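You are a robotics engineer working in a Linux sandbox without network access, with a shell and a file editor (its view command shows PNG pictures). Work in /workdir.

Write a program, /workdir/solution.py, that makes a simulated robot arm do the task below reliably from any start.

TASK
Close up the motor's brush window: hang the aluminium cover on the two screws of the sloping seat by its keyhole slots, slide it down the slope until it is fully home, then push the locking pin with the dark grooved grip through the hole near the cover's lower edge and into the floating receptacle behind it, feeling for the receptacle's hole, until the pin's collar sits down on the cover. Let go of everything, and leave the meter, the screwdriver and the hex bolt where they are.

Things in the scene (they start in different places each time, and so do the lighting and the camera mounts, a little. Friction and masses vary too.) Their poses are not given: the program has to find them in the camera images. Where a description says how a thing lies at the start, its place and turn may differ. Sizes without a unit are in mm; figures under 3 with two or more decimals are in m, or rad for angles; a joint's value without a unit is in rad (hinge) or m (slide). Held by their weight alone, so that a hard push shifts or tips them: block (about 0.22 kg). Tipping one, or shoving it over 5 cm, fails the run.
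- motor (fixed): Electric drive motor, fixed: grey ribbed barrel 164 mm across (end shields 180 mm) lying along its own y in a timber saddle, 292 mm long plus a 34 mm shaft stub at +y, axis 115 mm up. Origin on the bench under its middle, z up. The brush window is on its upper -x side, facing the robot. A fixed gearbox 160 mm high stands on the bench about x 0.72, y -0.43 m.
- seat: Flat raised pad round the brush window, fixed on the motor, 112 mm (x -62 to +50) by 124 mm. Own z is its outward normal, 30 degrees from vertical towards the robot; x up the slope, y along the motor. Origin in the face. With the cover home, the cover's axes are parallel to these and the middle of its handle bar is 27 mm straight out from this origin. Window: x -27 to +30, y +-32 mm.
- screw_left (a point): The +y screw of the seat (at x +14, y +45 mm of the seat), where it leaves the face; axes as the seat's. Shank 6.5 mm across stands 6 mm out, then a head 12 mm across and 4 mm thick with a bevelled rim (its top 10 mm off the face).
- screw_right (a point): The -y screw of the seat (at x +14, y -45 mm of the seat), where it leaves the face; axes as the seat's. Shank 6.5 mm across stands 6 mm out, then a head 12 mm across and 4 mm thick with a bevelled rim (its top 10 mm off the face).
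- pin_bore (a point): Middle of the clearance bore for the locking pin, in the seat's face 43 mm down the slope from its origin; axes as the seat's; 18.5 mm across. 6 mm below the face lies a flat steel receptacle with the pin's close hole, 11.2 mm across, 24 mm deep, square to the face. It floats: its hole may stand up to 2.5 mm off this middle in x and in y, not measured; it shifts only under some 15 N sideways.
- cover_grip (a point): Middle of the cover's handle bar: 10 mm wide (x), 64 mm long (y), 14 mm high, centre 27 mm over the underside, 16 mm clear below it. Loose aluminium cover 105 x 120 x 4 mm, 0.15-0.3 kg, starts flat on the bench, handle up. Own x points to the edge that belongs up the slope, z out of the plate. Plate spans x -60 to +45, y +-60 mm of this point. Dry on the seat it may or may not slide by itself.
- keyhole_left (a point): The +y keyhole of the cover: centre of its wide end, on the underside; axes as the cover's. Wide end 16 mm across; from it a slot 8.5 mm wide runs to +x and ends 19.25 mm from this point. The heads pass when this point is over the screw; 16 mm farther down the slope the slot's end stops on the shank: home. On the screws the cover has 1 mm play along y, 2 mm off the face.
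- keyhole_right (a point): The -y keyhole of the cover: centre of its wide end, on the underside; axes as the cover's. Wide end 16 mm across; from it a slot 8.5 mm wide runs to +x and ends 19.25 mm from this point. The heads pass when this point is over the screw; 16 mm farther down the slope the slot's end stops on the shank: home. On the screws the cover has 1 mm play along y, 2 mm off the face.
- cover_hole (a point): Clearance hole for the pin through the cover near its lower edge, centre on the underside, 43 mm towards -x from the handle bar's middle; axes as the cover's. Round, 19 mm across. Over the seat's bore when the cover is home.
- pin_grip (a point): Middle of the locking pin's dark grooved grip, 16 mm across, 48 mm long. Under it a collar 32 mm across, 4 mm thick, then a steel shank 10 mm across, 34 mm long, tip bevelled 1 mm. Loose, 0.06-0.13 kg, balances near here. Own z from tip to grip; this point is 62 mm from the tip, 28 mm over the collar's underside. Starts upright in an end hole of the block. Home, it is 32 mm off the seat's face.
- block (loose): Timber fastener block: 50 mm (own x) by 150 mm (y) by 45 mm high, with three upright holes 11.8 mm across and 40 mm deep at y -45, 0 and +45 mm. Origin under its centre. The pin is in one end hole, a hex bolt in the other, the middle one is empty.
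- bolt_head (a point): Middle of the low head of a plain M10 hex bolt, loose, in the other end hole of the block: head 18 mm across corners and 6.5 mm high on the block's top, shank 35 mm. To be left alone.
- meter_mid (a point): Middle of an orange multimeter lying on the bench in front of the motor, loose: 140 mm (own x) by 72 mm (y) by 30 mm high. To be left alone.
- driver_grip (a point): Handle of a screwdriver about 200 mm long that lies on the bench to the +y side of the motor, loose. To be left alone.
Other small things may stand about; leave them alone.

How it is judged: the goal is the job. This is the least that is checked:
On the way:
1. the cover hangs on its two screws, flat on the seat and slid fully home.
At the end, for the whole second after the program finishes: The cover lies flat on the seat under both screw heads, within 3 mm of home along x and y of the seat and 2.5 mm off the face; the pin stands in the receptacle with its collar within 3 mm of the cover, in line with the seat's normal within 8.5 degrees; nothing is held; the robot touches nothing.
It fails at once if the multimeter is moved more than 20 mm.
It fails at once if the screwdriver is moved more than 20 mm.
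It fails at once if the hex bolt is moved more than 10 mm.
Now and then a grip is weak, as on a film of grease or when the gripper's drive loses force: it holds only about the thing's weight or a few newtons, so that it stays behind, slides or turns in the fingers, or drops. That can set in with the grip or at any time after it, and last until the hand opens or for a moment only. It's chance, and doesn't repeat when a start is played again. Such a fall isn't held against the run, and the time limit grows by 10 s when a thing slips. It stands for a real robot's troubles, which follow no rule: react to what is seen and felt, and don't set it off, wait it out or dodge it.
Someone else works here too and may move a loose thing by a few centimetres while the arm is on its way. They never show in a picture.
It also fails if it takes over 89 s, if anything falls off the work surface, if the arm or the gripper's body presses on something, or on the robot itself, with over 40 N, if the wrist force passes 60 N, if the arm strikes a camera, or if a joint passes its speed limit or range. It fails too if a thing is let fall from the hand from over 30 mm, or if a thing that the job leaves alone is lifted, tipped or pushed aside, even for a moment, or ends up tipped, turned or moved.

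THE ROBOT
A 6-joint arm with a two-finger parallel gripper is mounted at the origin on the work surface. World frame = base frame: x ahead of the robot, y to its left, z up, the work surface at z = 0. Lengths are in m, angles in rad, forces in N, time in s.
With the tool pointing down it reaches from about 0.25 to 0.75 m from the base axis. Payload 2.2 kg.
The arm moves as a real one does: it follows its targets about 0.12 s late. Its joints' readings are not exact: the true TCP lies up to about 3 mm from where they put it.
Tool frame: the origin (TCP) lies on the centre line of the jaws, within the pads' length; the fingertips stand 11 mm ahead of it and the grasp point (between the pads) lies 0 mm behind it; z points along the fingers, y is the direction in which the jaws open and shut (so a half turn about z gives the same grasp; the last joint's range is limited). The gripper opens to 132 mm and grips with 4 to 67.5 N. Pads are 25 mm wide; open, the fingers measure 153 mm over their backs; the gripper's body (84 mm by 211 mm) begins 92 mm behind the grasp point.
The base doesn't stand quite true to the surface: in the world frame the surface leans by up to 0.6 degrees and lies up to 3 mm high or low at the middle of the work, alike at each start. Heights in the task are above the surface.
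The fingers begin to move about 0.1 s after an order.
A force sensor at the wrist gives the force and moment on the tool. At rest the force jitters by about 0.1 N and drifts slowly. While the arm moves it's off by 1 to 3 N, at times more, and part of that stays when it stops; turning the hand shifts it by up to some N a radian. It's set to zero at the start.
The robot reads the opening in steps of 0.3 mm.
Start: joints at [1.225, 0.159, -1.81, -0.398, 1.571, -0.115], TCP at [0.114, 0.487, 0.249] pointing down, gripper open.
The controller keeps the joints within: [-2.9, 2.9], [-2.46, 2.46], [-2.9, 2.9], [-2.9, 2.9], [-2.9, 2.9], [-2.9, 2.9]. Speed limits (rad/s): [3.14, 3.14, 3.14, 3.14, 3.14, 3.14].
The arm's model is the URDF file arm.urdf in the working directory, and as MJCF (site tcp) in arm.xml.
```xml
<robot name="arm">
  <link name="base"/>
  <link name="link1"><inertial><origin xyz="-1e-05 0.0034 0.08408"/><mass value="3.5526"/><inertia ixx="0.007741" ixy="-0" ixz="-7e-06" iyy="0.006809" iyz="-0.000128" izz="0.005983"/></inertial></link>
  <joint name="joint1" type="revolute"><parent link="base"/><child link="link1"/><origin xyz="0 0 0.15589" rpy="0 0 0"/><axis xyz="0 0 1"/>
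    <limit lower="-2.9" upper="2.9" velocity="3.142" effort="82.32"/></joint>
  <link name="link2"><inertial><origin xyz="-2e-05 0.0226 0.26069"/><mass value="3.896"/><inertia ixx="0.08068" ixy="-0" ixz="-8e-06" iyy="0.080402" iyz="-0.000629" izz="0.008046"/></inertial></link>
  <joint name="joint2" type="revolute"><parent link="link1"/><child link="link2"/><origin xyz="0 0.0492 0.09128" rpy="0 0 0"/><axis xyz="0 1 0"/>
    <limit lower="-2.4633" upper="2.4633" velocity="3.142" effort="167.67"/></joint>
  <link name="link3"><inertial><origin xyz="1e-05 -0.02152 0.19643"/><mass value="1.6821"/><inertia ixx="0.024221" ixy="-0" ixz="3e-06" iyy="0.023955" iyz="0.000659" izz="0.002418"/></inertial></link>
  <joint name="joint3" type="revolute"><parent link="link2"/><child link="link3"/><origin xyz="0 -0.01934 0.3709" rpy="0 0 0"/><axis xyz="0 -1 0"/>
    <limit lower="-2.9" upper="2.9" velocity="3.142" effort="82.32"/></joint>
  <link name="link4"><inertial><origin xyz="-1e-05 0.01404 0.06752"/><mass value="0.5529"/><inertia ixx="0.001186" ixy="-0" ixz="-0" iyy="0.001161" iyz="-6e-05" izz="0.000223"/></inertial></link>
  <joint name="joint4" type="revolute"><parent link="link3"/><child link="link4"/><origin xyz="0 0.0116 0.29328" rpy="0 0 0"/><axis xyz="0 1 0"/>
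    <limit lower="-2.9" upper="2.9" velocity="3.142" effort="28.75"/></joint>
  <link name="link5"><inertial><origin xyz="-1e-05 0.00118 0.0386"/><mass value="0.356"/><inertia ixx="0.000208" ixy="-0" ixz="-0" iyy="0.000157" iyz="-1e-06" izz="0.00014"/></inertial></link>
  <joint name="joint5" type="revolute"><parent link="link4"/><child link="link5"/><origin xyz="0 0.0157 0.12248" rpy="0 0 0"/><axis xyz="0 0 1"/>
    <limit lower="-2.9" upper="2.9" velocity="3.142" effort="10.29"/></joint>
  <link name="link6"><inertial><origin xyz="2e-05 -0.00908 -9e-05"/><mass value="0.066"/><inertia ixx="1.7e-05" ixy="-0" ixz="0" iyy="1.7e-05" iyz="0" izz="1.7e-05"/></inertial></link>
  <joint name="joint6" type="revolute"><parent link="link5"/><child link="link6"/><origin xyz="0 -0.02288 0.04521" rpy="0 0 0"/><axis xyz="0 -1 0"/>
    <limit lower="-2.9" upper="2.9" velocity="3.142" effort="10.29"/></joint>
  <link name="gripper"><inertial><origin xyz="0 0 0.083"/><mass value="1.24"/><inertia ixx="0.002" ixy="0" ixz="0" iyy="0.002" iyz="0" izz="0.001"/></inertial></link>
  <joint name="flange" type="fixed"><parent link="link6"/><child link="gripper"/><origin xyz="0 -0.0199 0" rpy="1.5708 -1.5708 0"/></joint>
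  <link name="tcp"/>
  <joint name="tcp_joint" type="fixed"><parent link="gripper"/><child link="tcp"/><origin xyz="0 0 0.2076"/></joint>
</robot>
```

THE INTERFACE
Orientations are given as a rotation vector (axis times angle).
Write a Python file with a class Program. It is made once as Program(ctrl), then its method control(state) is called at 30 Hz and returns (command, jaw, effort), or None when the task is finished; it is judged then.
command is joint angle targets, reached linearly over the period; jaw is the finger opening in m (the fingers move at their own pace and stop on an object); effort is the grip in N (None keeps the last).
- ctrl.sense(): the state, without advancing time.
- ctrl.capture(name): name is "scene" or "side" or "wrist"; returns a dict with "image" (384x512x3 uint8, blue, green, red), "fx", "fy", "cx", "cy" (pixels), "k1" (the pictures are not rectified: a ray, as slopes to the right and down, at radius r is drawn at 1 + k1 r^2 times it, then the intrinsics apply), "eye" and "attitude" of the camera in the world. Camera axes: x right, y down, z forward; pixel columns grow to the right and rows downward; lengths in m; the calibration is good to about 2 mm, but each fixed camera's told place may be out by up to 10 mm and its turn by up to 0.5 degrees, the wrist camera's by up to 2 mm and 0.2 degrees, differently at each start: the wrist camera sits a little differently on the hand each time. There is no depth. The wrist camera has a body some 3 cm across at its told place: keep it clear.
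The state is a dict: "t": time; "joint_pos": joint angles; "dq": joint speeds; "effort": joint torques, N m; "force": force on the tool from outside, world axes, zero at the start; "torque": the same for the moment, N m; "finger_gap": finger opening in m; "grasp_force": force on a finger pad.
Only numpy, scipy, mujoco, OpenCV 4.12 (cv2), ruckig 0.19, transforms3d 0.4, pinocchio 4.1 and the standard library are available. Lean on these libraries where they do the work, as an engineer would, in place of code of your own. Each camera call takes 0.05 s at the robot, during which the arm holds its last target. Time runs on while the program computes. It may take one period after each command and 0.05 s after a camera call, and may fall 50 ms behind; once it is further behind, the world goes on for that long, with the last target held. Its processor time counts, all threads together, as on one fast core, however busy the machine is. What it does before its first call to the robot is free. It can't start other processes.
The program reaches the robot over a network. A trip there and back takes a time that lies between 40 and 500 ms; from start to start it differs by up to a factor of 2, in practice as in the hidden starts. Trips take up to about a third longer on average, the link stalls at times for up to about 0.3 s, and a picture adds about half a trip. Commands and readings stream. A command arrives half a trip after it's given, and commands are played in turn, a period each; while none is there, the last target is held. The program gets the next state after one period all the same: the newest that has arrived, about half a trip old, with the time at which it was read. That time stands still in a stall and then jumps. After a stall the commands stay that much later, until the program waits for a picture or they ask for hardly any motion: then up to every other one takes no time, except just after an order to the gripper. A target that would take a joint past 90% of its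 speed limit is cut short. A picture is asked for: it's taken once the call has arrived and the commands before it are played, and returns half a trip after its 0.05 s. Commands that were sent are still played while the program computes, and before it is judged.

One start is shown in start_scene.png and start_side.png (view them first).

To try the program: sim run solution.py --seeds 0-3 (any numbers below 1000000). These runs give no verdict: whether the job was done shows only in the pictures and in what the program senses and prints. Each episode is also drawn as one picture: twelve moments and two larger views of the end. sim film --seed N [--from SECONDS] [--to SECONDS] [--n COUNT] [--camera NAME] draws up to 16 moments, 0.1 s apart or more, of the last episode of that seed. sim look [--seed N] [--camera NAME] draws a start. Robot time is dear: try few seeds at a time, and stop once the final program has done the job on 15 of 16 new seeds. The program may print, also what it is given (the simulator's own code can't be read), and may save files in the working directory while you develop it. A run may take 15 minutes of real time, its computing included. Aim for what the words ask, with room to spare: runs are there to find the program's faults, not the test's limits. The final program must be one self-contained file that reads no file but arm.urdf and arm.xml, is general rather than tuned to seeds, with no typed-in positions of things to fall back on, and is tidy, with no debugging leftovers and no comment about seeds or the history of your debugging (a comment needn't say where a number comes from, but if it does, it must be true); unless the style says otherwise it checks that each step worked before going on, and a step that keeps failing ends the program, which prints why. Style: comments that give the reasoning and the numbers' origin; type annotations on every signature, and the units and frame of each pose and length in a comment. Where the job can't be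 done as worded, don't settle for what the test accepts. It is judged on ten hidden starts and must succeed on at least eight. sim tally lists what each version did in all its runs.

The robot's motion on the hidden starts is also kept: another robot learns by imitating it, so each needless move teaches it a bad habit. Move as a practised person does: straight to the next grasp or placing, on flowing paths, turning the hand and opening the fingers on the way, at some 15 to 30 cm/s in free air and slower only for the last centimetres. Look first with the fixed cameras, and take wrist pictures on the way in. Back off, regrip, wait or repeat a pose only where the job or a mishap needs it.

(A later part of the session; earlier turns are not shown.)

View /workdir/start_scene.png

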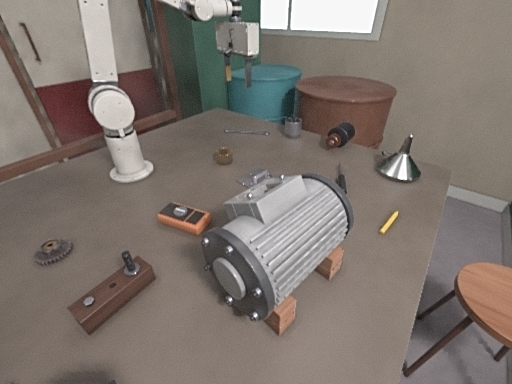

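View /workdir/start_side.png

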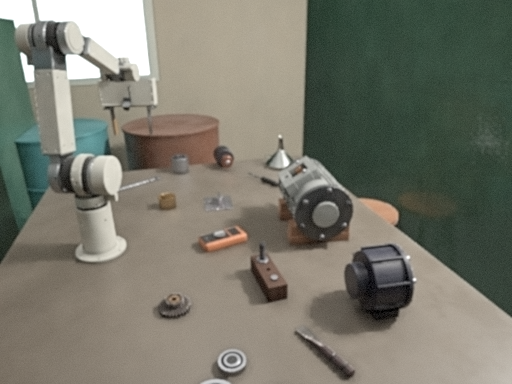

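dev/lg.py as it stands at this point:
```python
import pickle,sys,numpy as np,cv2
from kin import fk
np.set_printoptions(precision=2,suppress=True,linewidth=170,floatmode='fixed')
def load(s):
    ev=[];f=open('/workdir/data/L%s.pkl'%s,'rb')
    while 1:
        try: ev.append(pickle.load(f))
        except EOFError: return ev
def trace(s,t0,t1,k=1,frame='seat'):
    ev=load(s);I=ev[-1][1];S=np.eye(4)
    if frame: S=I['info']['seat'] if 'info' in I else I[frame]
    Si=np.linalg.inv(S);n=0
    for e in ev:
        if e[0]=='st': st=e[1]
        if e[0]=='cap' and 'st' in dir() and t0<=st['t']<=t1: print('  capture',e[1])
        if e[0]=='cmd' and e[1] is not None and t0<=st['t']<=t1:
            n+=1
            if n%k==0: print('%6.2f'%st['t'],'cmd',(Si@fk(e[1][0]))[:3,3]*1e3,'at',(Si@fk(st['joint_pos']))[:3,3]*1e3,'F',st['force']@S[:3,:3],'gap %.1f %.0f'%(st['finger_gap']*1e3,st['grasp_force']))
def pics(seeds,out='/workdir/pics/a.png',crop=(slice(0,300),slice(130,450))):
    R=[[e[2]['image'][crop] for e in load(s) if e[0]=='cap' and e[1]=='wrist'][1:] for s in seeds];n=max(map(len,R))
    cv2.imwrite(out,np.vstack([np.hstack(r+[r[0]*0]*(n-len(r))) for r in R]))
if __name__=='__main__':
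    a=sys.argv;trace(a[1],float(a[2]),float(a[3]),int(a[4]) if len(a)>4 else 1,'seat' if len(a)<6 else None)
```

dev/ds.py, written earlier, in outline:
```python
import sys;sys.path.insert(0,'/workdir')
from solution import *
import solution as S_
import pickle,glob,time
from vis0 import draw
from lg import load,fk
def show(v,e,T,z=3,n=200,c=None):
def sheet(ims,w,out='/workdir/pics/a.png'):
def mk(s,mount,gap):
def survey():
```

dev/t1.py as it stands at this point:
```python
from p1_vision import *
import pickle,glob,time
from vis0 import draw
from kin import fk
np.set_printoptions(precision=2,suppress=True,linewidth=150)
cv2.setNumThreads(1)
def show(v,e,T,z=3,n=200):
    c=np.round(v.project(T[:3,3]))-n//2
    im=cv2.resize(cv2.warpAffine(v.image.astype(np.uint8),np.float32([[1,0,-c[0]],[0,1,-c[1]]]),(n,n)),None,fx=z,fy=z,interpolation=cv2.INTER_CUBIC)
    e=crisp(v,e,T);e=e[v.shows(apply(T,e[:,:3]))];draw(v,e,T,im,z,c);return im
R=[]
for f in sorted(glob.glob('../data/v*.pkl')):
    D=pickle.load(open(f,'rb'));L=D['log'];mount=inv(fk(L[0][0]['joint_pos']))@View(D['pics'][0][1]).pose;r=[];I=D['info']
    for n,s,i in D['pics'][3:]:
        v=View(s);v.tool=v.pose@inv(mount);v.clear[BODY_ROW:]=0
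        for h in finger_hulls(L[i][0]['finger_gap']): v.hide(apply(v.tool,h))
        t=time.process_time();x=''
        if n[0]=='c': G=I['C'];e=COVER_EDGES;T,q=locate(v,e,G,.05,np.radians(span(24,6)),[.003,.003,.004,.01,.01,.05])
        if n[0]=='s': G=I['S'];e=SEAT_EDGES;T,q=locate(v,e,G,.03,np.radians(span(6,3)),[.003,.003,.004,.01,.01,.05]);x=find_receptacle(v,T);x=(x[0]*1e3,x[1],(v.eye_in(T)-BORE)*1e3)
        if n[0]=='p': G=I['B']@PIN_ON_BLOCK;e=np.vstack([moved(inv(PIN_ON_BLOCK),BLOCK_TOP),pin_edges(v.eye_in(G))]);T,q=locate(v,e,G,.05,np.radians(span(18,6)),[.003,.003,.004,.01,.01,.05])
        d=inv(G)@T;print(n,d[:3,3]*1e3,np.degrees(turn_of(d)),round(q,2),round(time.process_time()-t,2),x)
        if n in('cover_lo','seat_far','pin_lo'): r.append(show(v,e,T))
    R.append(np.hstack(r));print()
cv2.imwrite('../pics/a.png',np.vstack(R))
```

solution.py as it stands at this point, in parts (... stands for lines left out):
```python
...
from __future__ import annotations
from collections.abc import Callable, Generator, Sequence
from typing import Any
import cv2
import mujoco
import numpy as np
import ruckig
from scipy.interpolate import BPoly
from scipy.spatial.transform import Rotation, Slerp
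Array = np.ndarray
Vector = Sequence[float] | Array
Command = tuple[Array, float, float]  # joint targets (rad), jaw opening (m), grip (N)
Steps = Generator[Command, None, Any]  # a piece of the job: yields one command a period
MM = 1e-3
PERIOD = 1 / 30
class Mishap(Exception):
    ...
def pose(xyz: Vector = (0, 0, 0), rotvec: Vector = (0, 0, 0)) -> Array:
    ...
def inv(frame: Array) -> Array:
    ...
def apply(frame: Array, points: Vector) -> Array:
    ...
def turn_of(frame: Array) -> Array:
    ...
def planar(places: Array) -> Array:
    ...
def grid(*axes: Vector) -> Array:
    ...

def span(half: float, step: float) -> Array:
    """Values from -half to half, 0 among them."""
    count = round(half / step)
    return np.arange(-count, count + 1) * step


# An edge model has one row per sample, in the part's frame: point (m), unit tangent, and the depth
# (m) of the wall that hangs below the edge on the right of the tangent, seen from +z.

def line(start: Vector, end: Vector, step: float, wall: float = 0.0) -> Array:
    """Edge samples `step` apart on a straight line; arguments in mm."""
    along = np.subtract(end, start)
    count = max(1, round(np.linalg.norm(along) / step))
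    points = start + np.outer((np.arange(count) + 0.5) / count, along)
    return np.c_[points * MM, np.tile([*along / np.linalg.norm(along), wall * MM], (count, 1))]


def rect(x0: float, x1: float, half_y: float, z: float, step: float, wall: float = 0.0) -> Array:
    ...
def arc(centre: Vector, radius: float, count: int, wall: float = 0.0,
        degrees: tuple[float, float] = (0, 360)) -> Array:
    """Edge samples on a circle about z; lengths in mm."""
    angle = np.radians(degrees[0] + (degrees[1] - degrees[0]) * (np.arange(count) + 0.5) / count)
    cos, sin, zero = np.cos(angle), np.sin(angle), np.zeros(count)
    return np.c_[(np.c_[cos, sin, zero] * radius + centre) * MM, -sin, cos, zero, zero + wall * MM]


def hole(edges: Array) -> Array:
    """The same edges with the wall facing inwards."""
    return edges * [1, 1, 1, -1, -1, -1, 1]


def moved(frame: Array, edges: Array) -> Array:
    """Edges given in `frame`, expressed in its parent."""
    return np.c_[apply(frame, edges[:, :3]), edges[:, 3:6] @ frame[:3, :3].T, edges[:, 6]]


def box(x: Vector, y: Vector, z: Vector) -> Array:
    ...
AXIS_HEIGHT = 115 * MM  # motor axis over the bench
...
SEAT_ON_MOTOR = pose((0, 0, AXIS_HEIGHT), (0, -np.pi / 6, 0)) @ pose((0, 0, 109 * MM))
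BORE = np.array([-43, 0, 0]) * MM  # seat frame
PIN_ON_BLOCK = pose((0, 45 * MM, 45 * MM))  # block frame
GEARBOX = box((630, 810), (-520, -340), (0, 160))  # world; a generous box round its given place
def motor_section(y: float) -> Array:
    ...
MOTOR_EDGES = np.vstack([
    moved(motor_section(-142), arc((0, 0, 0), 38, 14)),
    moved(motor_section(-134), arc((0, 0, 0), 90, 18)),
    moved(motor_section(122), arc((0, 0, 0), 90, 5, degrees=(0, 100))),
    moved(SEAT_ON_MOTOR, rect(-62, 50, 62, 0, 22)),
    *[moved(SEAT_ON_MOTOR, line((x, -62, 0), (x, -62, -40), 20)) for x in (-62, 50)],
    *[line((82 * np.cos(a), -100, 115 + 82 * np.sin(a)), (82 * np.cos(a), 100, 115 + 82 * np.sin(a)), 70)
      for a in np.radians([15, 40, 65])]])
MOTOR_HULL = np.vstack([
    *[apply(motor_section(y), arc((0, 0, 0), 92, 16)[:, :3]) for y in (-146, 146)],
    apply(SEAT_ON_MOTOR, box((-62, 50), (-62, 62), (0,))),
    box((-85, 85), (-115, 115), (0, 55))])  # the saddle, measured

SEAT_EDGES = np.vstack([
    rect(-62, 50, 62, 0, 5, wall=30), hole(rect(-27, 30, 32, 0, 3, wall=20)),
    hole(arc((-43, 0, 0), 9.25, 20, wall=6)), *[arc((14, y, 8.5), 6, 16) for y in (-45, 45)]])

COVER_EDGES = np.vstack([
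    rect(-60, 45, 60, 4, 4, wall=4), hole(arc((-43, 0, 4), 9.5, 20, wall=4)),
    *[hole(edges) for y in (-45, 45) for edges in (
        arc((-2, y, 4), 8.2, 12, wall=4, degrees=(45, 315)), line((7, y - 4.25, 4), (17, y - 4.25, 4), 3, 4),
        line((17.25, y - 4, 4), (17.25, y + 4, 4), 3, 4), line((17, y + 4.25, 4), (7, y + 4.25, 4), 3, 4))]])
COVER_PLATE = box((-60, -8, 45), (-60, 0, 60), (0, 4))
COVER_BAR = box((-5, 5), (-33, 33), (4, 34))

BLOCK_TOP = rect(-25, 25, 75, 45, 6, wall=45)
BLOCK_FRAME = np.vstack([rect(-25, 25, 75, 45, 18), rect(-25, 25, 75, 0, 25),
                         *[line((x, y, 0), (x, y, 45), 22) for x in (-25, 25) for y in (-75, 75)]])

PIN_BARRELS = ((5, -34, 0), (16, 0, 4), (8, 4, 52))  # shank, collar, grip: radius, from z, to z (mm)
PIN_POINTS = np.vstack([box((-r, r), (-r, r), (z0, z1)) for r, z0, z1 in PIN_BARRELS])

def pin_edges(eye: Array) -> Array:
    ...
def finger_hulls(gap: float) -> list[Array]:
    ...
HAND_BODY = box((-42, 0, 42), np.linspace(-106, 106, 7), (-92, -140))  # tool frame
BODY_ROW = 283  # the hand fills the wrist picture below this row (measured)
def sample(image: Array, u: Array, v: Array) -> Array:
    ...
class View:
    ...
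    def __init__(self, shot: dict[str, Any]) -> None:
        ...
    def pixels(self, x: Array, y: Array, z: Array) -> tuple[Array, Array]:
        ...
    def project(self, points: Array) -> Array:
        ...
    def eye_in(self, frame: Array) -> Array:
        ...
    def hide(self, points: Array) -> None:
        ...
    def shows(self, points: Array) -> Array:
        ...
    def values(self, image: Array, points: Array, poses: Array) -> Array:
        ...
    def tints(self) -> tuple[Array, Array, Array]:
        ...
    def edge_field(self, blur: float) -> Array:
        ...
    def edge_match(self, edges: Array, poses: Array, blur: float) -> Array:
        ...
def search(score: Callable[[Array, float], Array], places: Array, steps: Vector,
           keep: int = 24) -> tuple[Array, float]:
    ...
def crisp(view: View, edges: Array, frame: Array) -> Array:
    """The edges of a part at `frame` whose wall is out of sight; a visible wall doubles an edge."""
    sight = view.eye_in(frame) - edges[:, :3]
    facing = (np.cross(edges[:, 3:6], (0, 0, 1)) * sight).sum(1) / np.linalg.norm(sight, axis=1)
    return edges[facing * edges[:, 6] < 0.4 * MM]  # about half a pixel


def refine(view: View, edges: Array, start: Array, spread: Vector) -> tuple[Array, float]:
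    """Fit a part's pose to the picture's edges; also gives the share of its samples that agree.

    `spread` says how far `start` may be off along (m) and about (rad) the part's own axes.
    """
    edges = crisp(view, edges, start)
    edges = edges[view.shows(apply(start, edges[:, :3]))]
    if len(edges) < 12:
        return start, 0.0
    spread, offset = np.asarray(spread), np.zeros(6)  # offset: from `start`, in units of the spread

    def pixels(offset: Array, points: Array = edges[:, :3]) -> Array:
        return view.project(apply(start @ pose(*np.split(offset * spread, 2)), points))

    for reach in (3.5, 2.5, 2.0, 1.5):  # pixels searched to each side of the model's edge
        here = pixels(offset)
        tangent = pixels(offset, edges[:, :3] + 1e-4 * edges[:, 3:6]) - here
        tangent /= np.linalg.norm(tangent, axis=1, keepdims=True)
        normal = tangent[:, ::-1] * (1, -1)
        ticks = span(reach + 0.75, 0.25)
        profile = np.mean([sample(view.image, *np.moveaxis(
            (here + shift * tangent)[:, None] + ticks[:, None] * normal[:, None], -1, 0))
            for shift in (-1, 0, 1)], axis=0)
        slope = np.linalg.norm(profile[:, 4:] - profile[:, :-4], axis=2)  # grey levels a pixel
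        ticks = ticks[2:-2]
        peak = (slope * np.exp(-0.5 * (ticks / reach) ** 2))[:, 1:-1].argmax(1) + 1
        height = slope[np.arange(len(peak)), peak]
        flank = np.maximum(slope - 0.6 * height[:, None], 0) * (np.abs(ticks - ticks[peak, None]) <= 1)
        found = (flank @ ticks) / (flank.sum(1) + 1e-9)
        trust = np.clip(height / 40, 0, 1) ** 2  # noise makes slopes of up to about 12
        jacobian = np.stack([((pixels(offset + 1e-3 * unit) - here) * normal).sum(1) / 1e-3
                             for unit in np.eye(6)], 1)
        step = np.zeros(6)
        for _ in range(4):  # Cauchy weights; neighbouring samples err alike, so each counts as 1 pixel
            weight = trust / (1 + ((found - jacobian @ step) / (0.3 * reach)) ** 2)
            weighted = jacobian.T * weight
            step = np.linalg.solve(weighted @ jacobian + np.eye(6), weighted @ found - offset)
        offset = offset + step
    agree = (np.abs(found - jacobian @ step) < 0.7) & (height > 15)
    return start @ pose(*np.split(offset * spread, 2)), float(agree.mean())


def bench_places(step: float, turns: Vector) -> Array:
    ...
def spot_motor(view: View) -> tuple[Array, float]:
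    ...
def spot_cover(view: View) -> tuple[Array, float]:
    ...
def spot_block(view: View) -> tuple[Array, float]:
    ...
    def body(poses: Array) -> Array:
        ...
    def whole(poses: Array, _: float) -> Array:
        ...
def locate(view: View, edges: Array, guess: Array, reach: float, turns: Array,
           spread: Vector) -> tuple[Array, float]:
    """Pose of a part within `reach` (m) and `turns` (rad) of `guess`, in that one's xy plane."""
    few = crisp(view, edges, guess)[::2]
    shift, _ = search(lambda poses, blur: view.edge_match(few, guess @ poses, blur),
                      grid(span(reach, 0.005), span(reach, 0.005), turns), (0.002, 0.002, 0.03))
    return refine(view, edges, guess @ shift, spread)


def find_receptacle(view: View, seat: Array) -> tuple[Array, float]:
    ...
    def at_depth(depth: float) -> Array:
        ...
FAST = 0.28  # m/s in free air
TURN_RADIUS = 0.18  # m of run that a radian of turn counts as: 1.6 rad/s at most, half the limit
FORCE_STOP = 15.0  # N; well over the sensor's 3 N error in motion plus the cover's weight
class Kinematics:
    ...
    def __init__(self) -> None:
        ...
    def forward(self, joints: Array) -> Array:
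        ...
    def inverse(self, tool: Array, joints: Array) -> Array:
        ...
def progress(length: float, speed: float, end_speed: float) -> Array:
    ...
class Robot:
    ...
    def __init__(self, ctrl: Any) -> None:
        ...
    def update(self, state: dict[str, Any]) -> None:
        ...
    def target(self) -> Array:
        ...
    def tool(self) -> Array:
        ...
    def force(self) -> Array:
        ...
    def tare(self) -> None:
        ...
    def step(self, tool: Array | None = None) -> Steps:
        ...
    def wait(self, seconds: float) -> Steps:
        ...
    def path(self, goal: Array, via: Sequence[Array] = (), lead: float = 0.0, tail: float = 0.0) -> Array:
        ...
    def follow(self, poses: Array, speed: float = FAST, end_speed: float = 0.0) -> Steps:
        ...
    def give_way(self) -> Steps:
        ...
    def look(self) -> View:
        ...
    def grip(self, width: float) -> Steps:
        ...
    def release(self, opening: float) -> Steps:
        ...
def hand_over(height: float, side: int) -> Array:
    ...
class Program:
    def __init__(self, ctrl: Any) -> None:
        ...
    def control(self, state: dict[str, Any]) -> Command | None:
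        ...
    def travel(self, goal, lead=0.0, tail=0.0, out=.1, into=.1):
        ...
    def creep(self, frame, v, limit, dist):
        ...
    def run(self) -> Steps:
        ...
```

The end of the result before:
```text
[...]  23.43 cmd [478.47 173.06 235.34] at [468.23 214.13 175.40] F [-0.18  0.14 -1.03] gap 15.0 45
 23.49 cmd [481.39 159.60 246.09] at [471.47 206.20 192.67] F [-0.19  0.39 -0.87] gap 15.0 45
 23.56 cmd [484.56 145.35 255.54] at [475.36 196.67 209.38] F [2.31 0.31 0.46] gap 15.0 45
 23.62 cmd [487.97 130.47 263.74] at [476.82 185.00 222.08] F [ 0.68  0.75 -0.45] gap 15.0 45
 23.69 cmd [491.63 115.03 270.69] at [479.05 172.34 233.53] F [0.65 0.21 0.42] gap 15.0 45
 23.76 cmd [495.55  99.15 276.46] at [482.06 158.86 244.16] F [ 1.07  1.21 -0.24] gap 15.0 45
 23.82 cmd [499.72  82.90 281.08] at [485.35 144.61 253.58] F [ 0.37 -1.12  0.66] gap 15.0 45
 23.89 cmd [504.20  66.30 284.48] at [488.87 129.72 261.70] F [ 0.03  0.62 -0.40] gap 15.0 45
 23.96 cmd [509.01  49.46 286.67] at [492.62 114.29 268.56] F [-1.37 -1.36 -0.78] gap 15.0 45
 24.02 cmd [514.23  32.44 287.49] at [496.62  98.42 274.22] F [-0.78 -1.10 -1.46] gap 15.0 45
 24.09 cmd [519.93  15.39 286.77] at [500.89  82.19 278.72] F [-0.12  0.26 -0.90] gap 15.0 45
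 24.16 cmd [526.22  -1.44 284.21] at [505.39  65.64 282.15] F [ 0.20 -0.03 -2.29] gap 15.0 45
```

```bash
cd /workdir/dev; cat > jt.py <<'E'
from lg import *
s,t0,t1=sys.argv[1],float(sys.argv[2]),float(sys.argv[3]);lag=float(sys.argv[4])
ev=load(s);T=[];Q=[];C=[];E=[]
for e in ev:
    if e[0]=='st': st=e[1]
    if e[0]=='cmd' and e[1] is not None: T.append(st['t']);Q.append(st['joint_pos']);C.append(e[1][0]);E.append(st['effort'])
T,Q,C,E=map(np.array,(T,Q,C,E))
Cd=np.stack([np.interp(T-lag,T,C[:,j]) for j in range(6)],1)
im=np.full((6*200,1800,3),255,np.uint8);m=(T>t0)&(T<t1);x=(T[m]-t0)/(t1-t0)*1800
for j in range(6):
    cv2.line(im,(0,j*200+100),(1800,j*200+100),(200,200,200))
    for y,c in(((Cd-Q)[m,j]*1e3*5,(0,0,255)),(np.gradient(Cd[:,j],T)[m]*100,(255,0,0))):
        cv2.polylines(im,[np.c_[x,j*200+100-np.clip(y,-99,99)].astype(np.int32)],False,c,1,cv2.LINE_AA)
for t in range(int(t0)+1,int(t1)+1): cv2.putText(im,str(t),(int((t-t0)/(t1-t0)*1800),15),0,.5,(0,0,0))
cv2.imwrite('../pics/a.png',im)
E
python3 jt.py 5 16.5 26 0.228
```

View /workdir/pics/a.png

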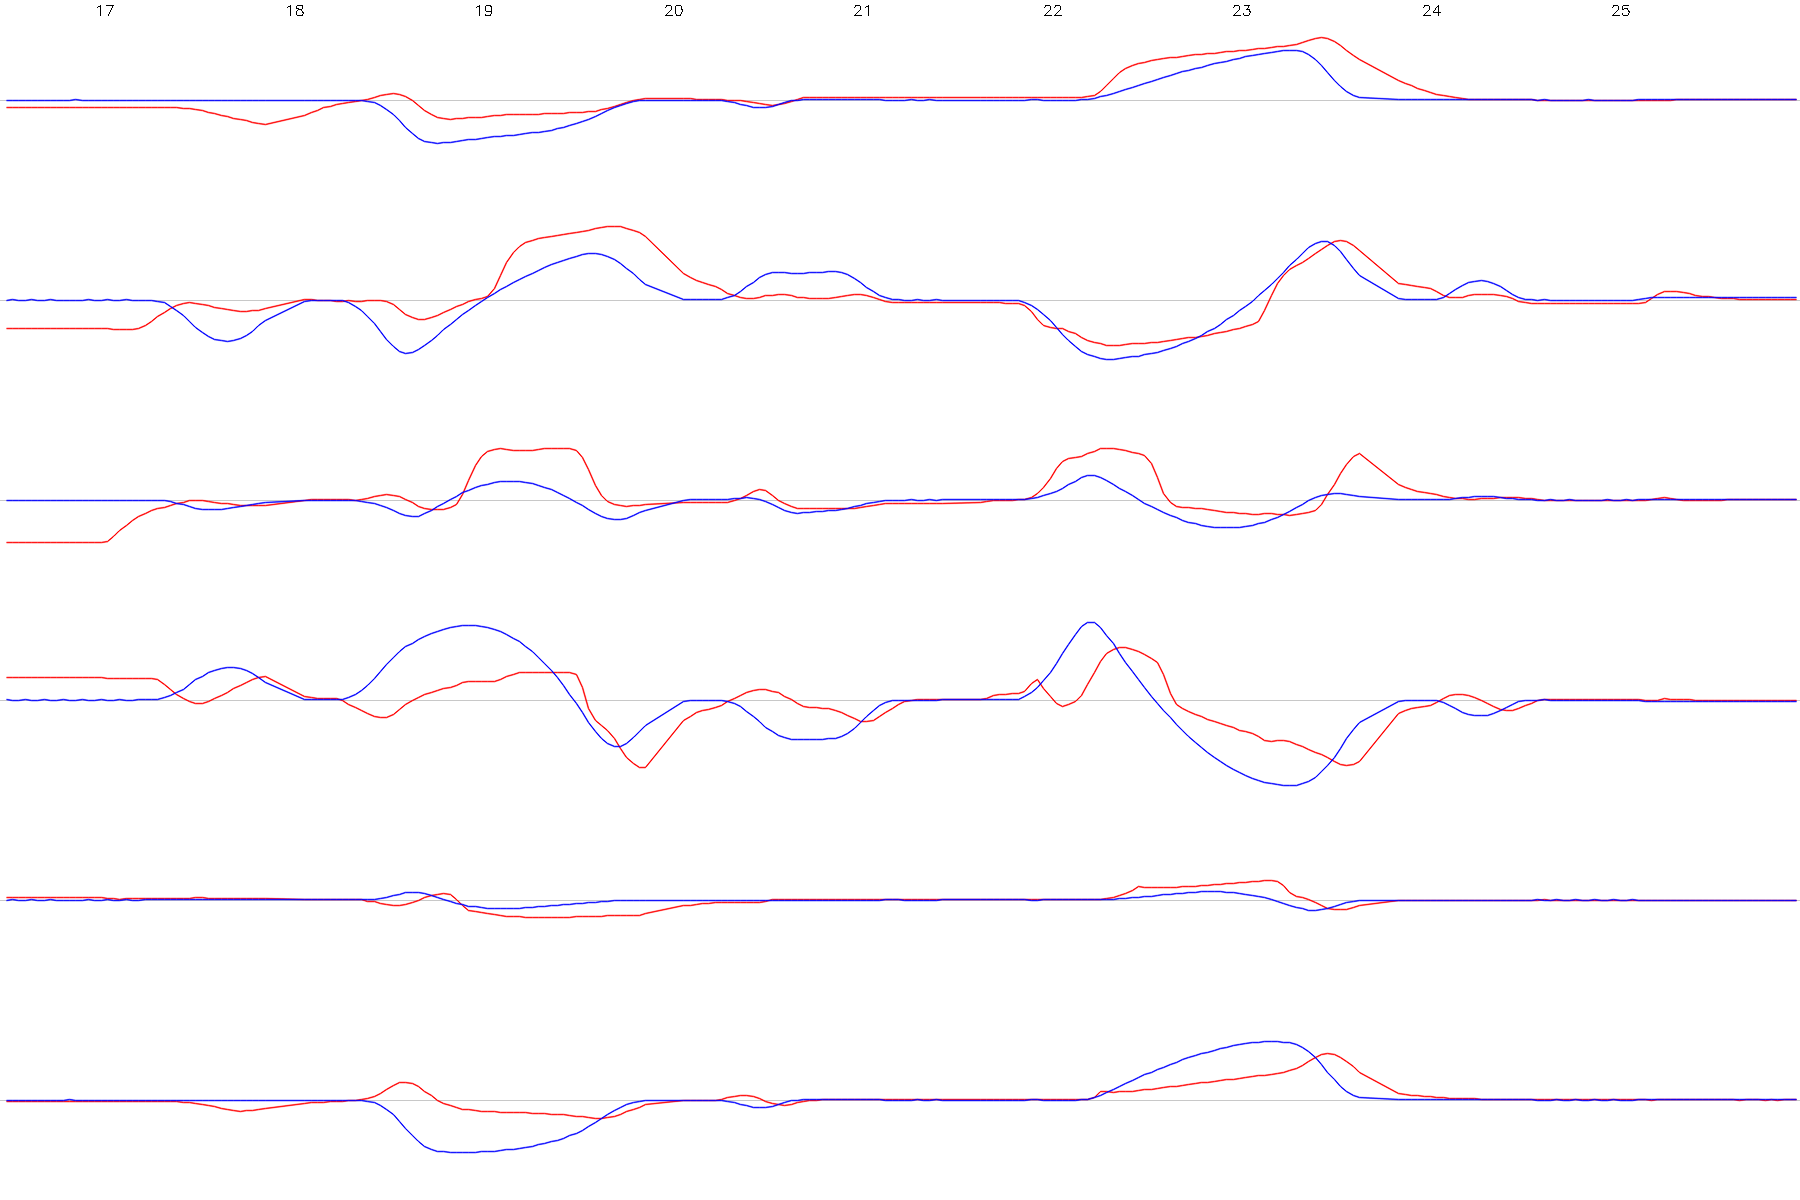

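```bash
cd /workdir/dev; python3 - <<'E'
p='p1_vision.py';t=open(p).read()
t=t.replace('''# An edge model has one row per sample, in the part's frame: point (m), unit tangent, and the depth
# (m) of the wall that hangs below the edge on the right of the tangent, seen from +z.''','''# An edge model has one row per sample, in the part's frame: point (m), unit tangent, the depth (m)
# of the wall that hangs below the edge on the right of the tangent (seen from +z), and which side
# is the brighter: 1 the left, -1 the right, 0 either.''')
t=t.replace("wall * MM], (count, 1))]","wall * MM, 0], (count, 1))]").replace("zero + wall * MM]","zero + wall * MM, zero]")
t=t.replace('''    return edges * [1, 1, 1, -1, -1, -1, 1]
''','''    return edges * [1, 1, 1, -1, -1, -1, 1, 1]


def lit(edges: Array, sign: int = 1) -> Array:
    """The same edges, with the part known to be brighter (1) or darker (-1) than what lies beyond."""
    return np.c_[edges[:, :7], np.full(len(edges), sign)]
''').replace("edges[:, 6]]","edges[:, 6:]]")
a=t.index("SEAT_EDGES =");b=t.index("COVER_EDGES =")
t=t[:a]+'''# The seat's upper edge is left out: the ribs behind it look just the same. A screw head shows as
# the bright disc within its bevel.
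SEAT_EDGES = np.vstack([
    line((-62, -62, 0), (50, -62, 0), 5, 30), line((50, 62, 0), (-62, 62, 0), 5, 30),
    lit(line((-62, 62, 0), (-62, -62, 0), 6, 30)),
    lit(hole(rect(-27, 30, 32, 0, 3, wall=20))), lit(hole(arc((-43, 0, 0), 9.25, 24, wall=4))),
    *[lit(arc((14, y, 9.5), 5.3, 20)) for y in (-45, 45)]])

'''+t[b:]
t=t.replace("BLOCK_TOP = rect(-25, 25, 75, 45, 6, wall=45)","""BLOCK_TOP = np.vstack([*[line((x, -72, 45), (x, 72, 45), 8) for x in (-25, 25)],
                       *[line((-22, y, 45), (22, y, 45), 2.5) for y in (-75, 75)],
                       lit(hole(arc((0, 0, 45), 5.9, 16)))])""")
t=t.replace('''        slope = np.linalg.norm(profile[:, 4:] - profile[:, :-4], axis=2)  # grey levels a pixel
''','''        change = profile[:, 4:] - profile[:, :-4]  # levels a pixel; the normal points to the left
        grey = change.mean(2)
        colour = CW * np.linalg.norm(change - grey[..., None], axis=2)
        slope = np.hypot(grey, colour) * (grey * edges[:, 7:] >= 0)
''').replace("height / 40","height / 22").replace("up to about 12","up to about 7").replace("height > 15","height > 8")
t=t.replace("def refine(","CW=2\ndef refine(")
t=t.replace('''    return refine(view, edges, guess @ shift, spread)
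''','''    start = guess @ shift
    sight = view.eye_in(start) / view.eye_in(start)[2]
    fits = [refine(view, edges, start, spread, depth * spread[2] * sight) for depth in (0, -1, 1)]
    return max(fits, key=lambda fit: fit[1])
''').replace("start: Array, spread: Vector) -> tuple[Array, float]:","start: Array, spread: Vector,\n           nudge: Vector = (0, 0, 0)) -> tuple[Array, float]:").replace("np.asarray(spread), np.zeros(6)  #","np.asarray(spread), np.r_[nudge, 0, 0, 0] / spread  #")
open(p,'w').write(t)
E
cat p1_vision.py p2_motion.py p3_job.py > ../solution.py
cat > t3.py <<'E'
from ds import *
SP=[.003,.003,.004,.007,.007,.05]
def f(d): return np.r_[d[:3,3]*1e3,np.degrees(turn_of(d))]
SV=list(survey());RU=[run(s) for s in (2,5)]
for S_.CW in (.6,2):
  ims=[];print('CW',S_.CW)
  for I,V in SV:
    for n in('seat_far','seat_near','seat_up'):
        T,q=locate(V[n],SEAT_EDGES,I['S'],.03,np.radians(span(6,3)),SP);r=find_receptacle(V[n],T);print(n,f(inv(I['S'])@T),round(q,2),r[0]*1e3,round(r[1],2))
    T,q=locate(V['seat_far'],SEAT_EDGES,I['S'],.03,np.radians(span(6,3)),SP);ims.append(show(V['seat_far'],SEAT_EDGES,T))
    for n in('pin_hi','pin_lo'):
        G=I['B']@pose((0,0,.001));T,q=locate(V[n],BLOCK_TOP,G,.04,np.radians(span(18,6)),SP);print(n,f(inv(G)@T),round(q,2))
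  for I,V,L in RU:
    v=V[1];c=v.tool@L['info']['held'];c,q=refine(v,COVER_EDGES,c,[.003,.003,.003,.05,.005,.02]);print('held',f(inv(v.tool)@c@inv(L['info']['held'])),q);v.hide(apply(c,COVER_PLATE))
    T,q=locate(v,SEAT_EDGES,I['S'],.03,np.radians(span(6,3)),SP);H,qh=locate(V[3],COVER_EDGES,T,.02,[0],SP);r=find_receptacle(v,T)
    print('home in seat',f(inv(T)@H),round(q,2),round(qh,2),'old',f(inv(L['info']['seat'])@H),r[0]*1e3,r[1]);ims+=[show(v,SEAT_EDGES,T),show(V[3],COVER_EDGES,H),show(v,COVER_EDGES,c)]
    G=I['B']@pose((0,0,.001));T,q=locate(V[4],BLOCK_TOP,G,.04,np.radians(span(18,6)),SP);print('block',f(inv(G)@T),round(q,2))
sheet(ims,3)
E
OPENBLAS_NUM_THREADS=1 python3 t3.py
```

View /workdir/pics/a.png

```text
CW 0.6
seat_far [ 7.81 -4.93 -7.82 -0.02 -0.03  0.02] 0.75 [-1.50 -2.25] 0.9
seat_near [ 9.33 -6.14 -6.49 -0.02 -0.06  0.20] 0.8 [-2.50 -1.75] 0.62
seat_up [ 7.97 -5.36 -3.17  0.03  0.03 -0.15] 0.76 [-1.00 -2.25] 0.67
pin_hi [-4.67  3.41 -0.09  0.05 -0.03 -0.23] 0.9
pin_lo [-4.89  3.13 -0.03  0.08 -0.06 -0.28] 0.84
seat_far [-7.12  8.04  5.69  0.02  0.15 -0.10] 0.81 [-1.50 -1.75] 0.78
seat_near [-7.50  9.11  4.51 -0.09  0.15  0.11] 0.78 [-3.25 -1.25] 0.3
seat_up [-6.96  9.89  4.65  0.10  0.05 -0.32] 0.78 [-3.25 -3.00] 0.83
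pin_hi [  2.24 -10.24   1.36   0.00  -0.02   0.89] 0.95
pin_lo [  1.68 -10.17   1.56  -0.02  -0.02   0.92] 0.8
seat_far [-6.08  0.89  1.69 -0.03 -0.00  0.72] 0.7 [-2.00  1.00] 0.57
seat_near [-5.53 -0.58  0.19 -0.14  0.03  1.00] 0.77 [-2.75  1.75] 0.75
seat_up [-5.63  0.28  2.62 -0.05 -0.04  0.96] 0.88 [-3.25  1.50] 0.83
pin_hi [-2.26 18.91  1.56 -0.01 -0.00  0.22] 0.86
pin_lo [-2.14 19.19  1.69 -0.02 -0.00  0.29] 0.87
held [-0.09 -0.03  0.14 -0.02  0.30  0.02] 0.8736842105263158
home in seat [-0.15 -0.17  0.08  0.02 -0.01 -0.27] 0.77 0.92 old [-0.14  0.09 -0.85  0.04  0.09 -0.26] [1.50 1.00] 0.8620222131195406
block [ 5.57 24.88 -0.80 -0.01 -0.03 -0.88] 0.64
held [-0.02 -0.00  0.05 -0.02  0.09 -0.01] 0.8686868686868687
home in seat [-0.69  0.83  0.05 -0.23  0.11 -0.12] 0.71 0.9 old [-0.82  0.36 -2.60 -0.40  0.39 -0.07] [-3.00  0.00] 0.8724984519138472
block [  1.77 -11.20  -0.28   0.02  -0.00  -2.32] 0.65
CW 2
seat_far [ 7.81 -4.93 -7.82 -0.02 -0.03  0.02] 0.74 [-1.50 -2.25] 0.9
seat_near [ 9.33 -6.14 -6.48 -0.02 -0.06  0.20] 0.8 [-2.50 -1.75] 0.62
seat_up [ 7.97 -5.36 -3.16  0.04  0.03 -0.15] 0.76 [-1.00 -2.25] 0.67
pin_hi [-4.65  3.42 -0.09  0.05 -0.04 -0.22] 0.93
pin_lo [-4.82  3.13 -0.02  0.09 -0.06 -0.33] 0.86
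seat_far [-7.13  8.04  5.72  0.02  0.15 -0.11] 0.81 [-1.50 -1.75] 0.78
seat_near [-7.50  9.11  4.51 -0.09  0.15  0.11] 0.78 [-3.25 -1.25] 0.3
seat_up [-6.96  9.89  4.65  0.10  0.05 -0.32] 0.78 [-3.25 -3.00] 0.83
pin_hi [  2.25 -10.23   1.44   0.00  -0.02   0.89] 0.95
pin_lo [  1.68 -10.15   1.60  -0.02  -0.02   0.90] 0.86
seat_far [-6.08  0.89  1.73 -0.03 -0.00  0.72] 0.7 [-2.00  1.00] 0.57
seat_near [-5.54 -0.58  0.19 -0.14  0.03  0.99] 0.77 [-2.75  1.75] 0.75
seat_up [-5.63  0.28  2.61 -0.05 -0.04  0.96] 0.88 [-3.25  1.50] 0.83
pin_hi [-2.26 18.90  1.55 -0.01 -0.00  0.21] 0.88
pin_lo [-2.14 19.19  1.68 -0.02 -0.00  0.28] 0.87
held [ 0.00 -0.00  0.00 -0.00  0.00 -0.00] 0.0
home in seat [-0.15 -0.17  0.09  0.02 -0.01 -0.27] 0.77 0.92 old [-0.14  0.09 -0.85  0.04  0.09 -0.26] [1.50 1.00] 0.862040332499221
block [ 5.57 24.85 -0.74 -0.01 -0.03 -0.88] 0.69
held [-0.00  0.00  0.00  0.00 -0.00 -0.00] 0.0
home in seat [-0.69  0.82  0.03 -0.23  0.11 -0.13] 0.71 0.91 old [-0.82  0.36 -2.60 -0.40  0.39 -0.07] [-3.00  0.00] 0.8725474648043505
block [  1.80 -11.20  -0.25   0.01   0.00  -2.28] 0.68
```

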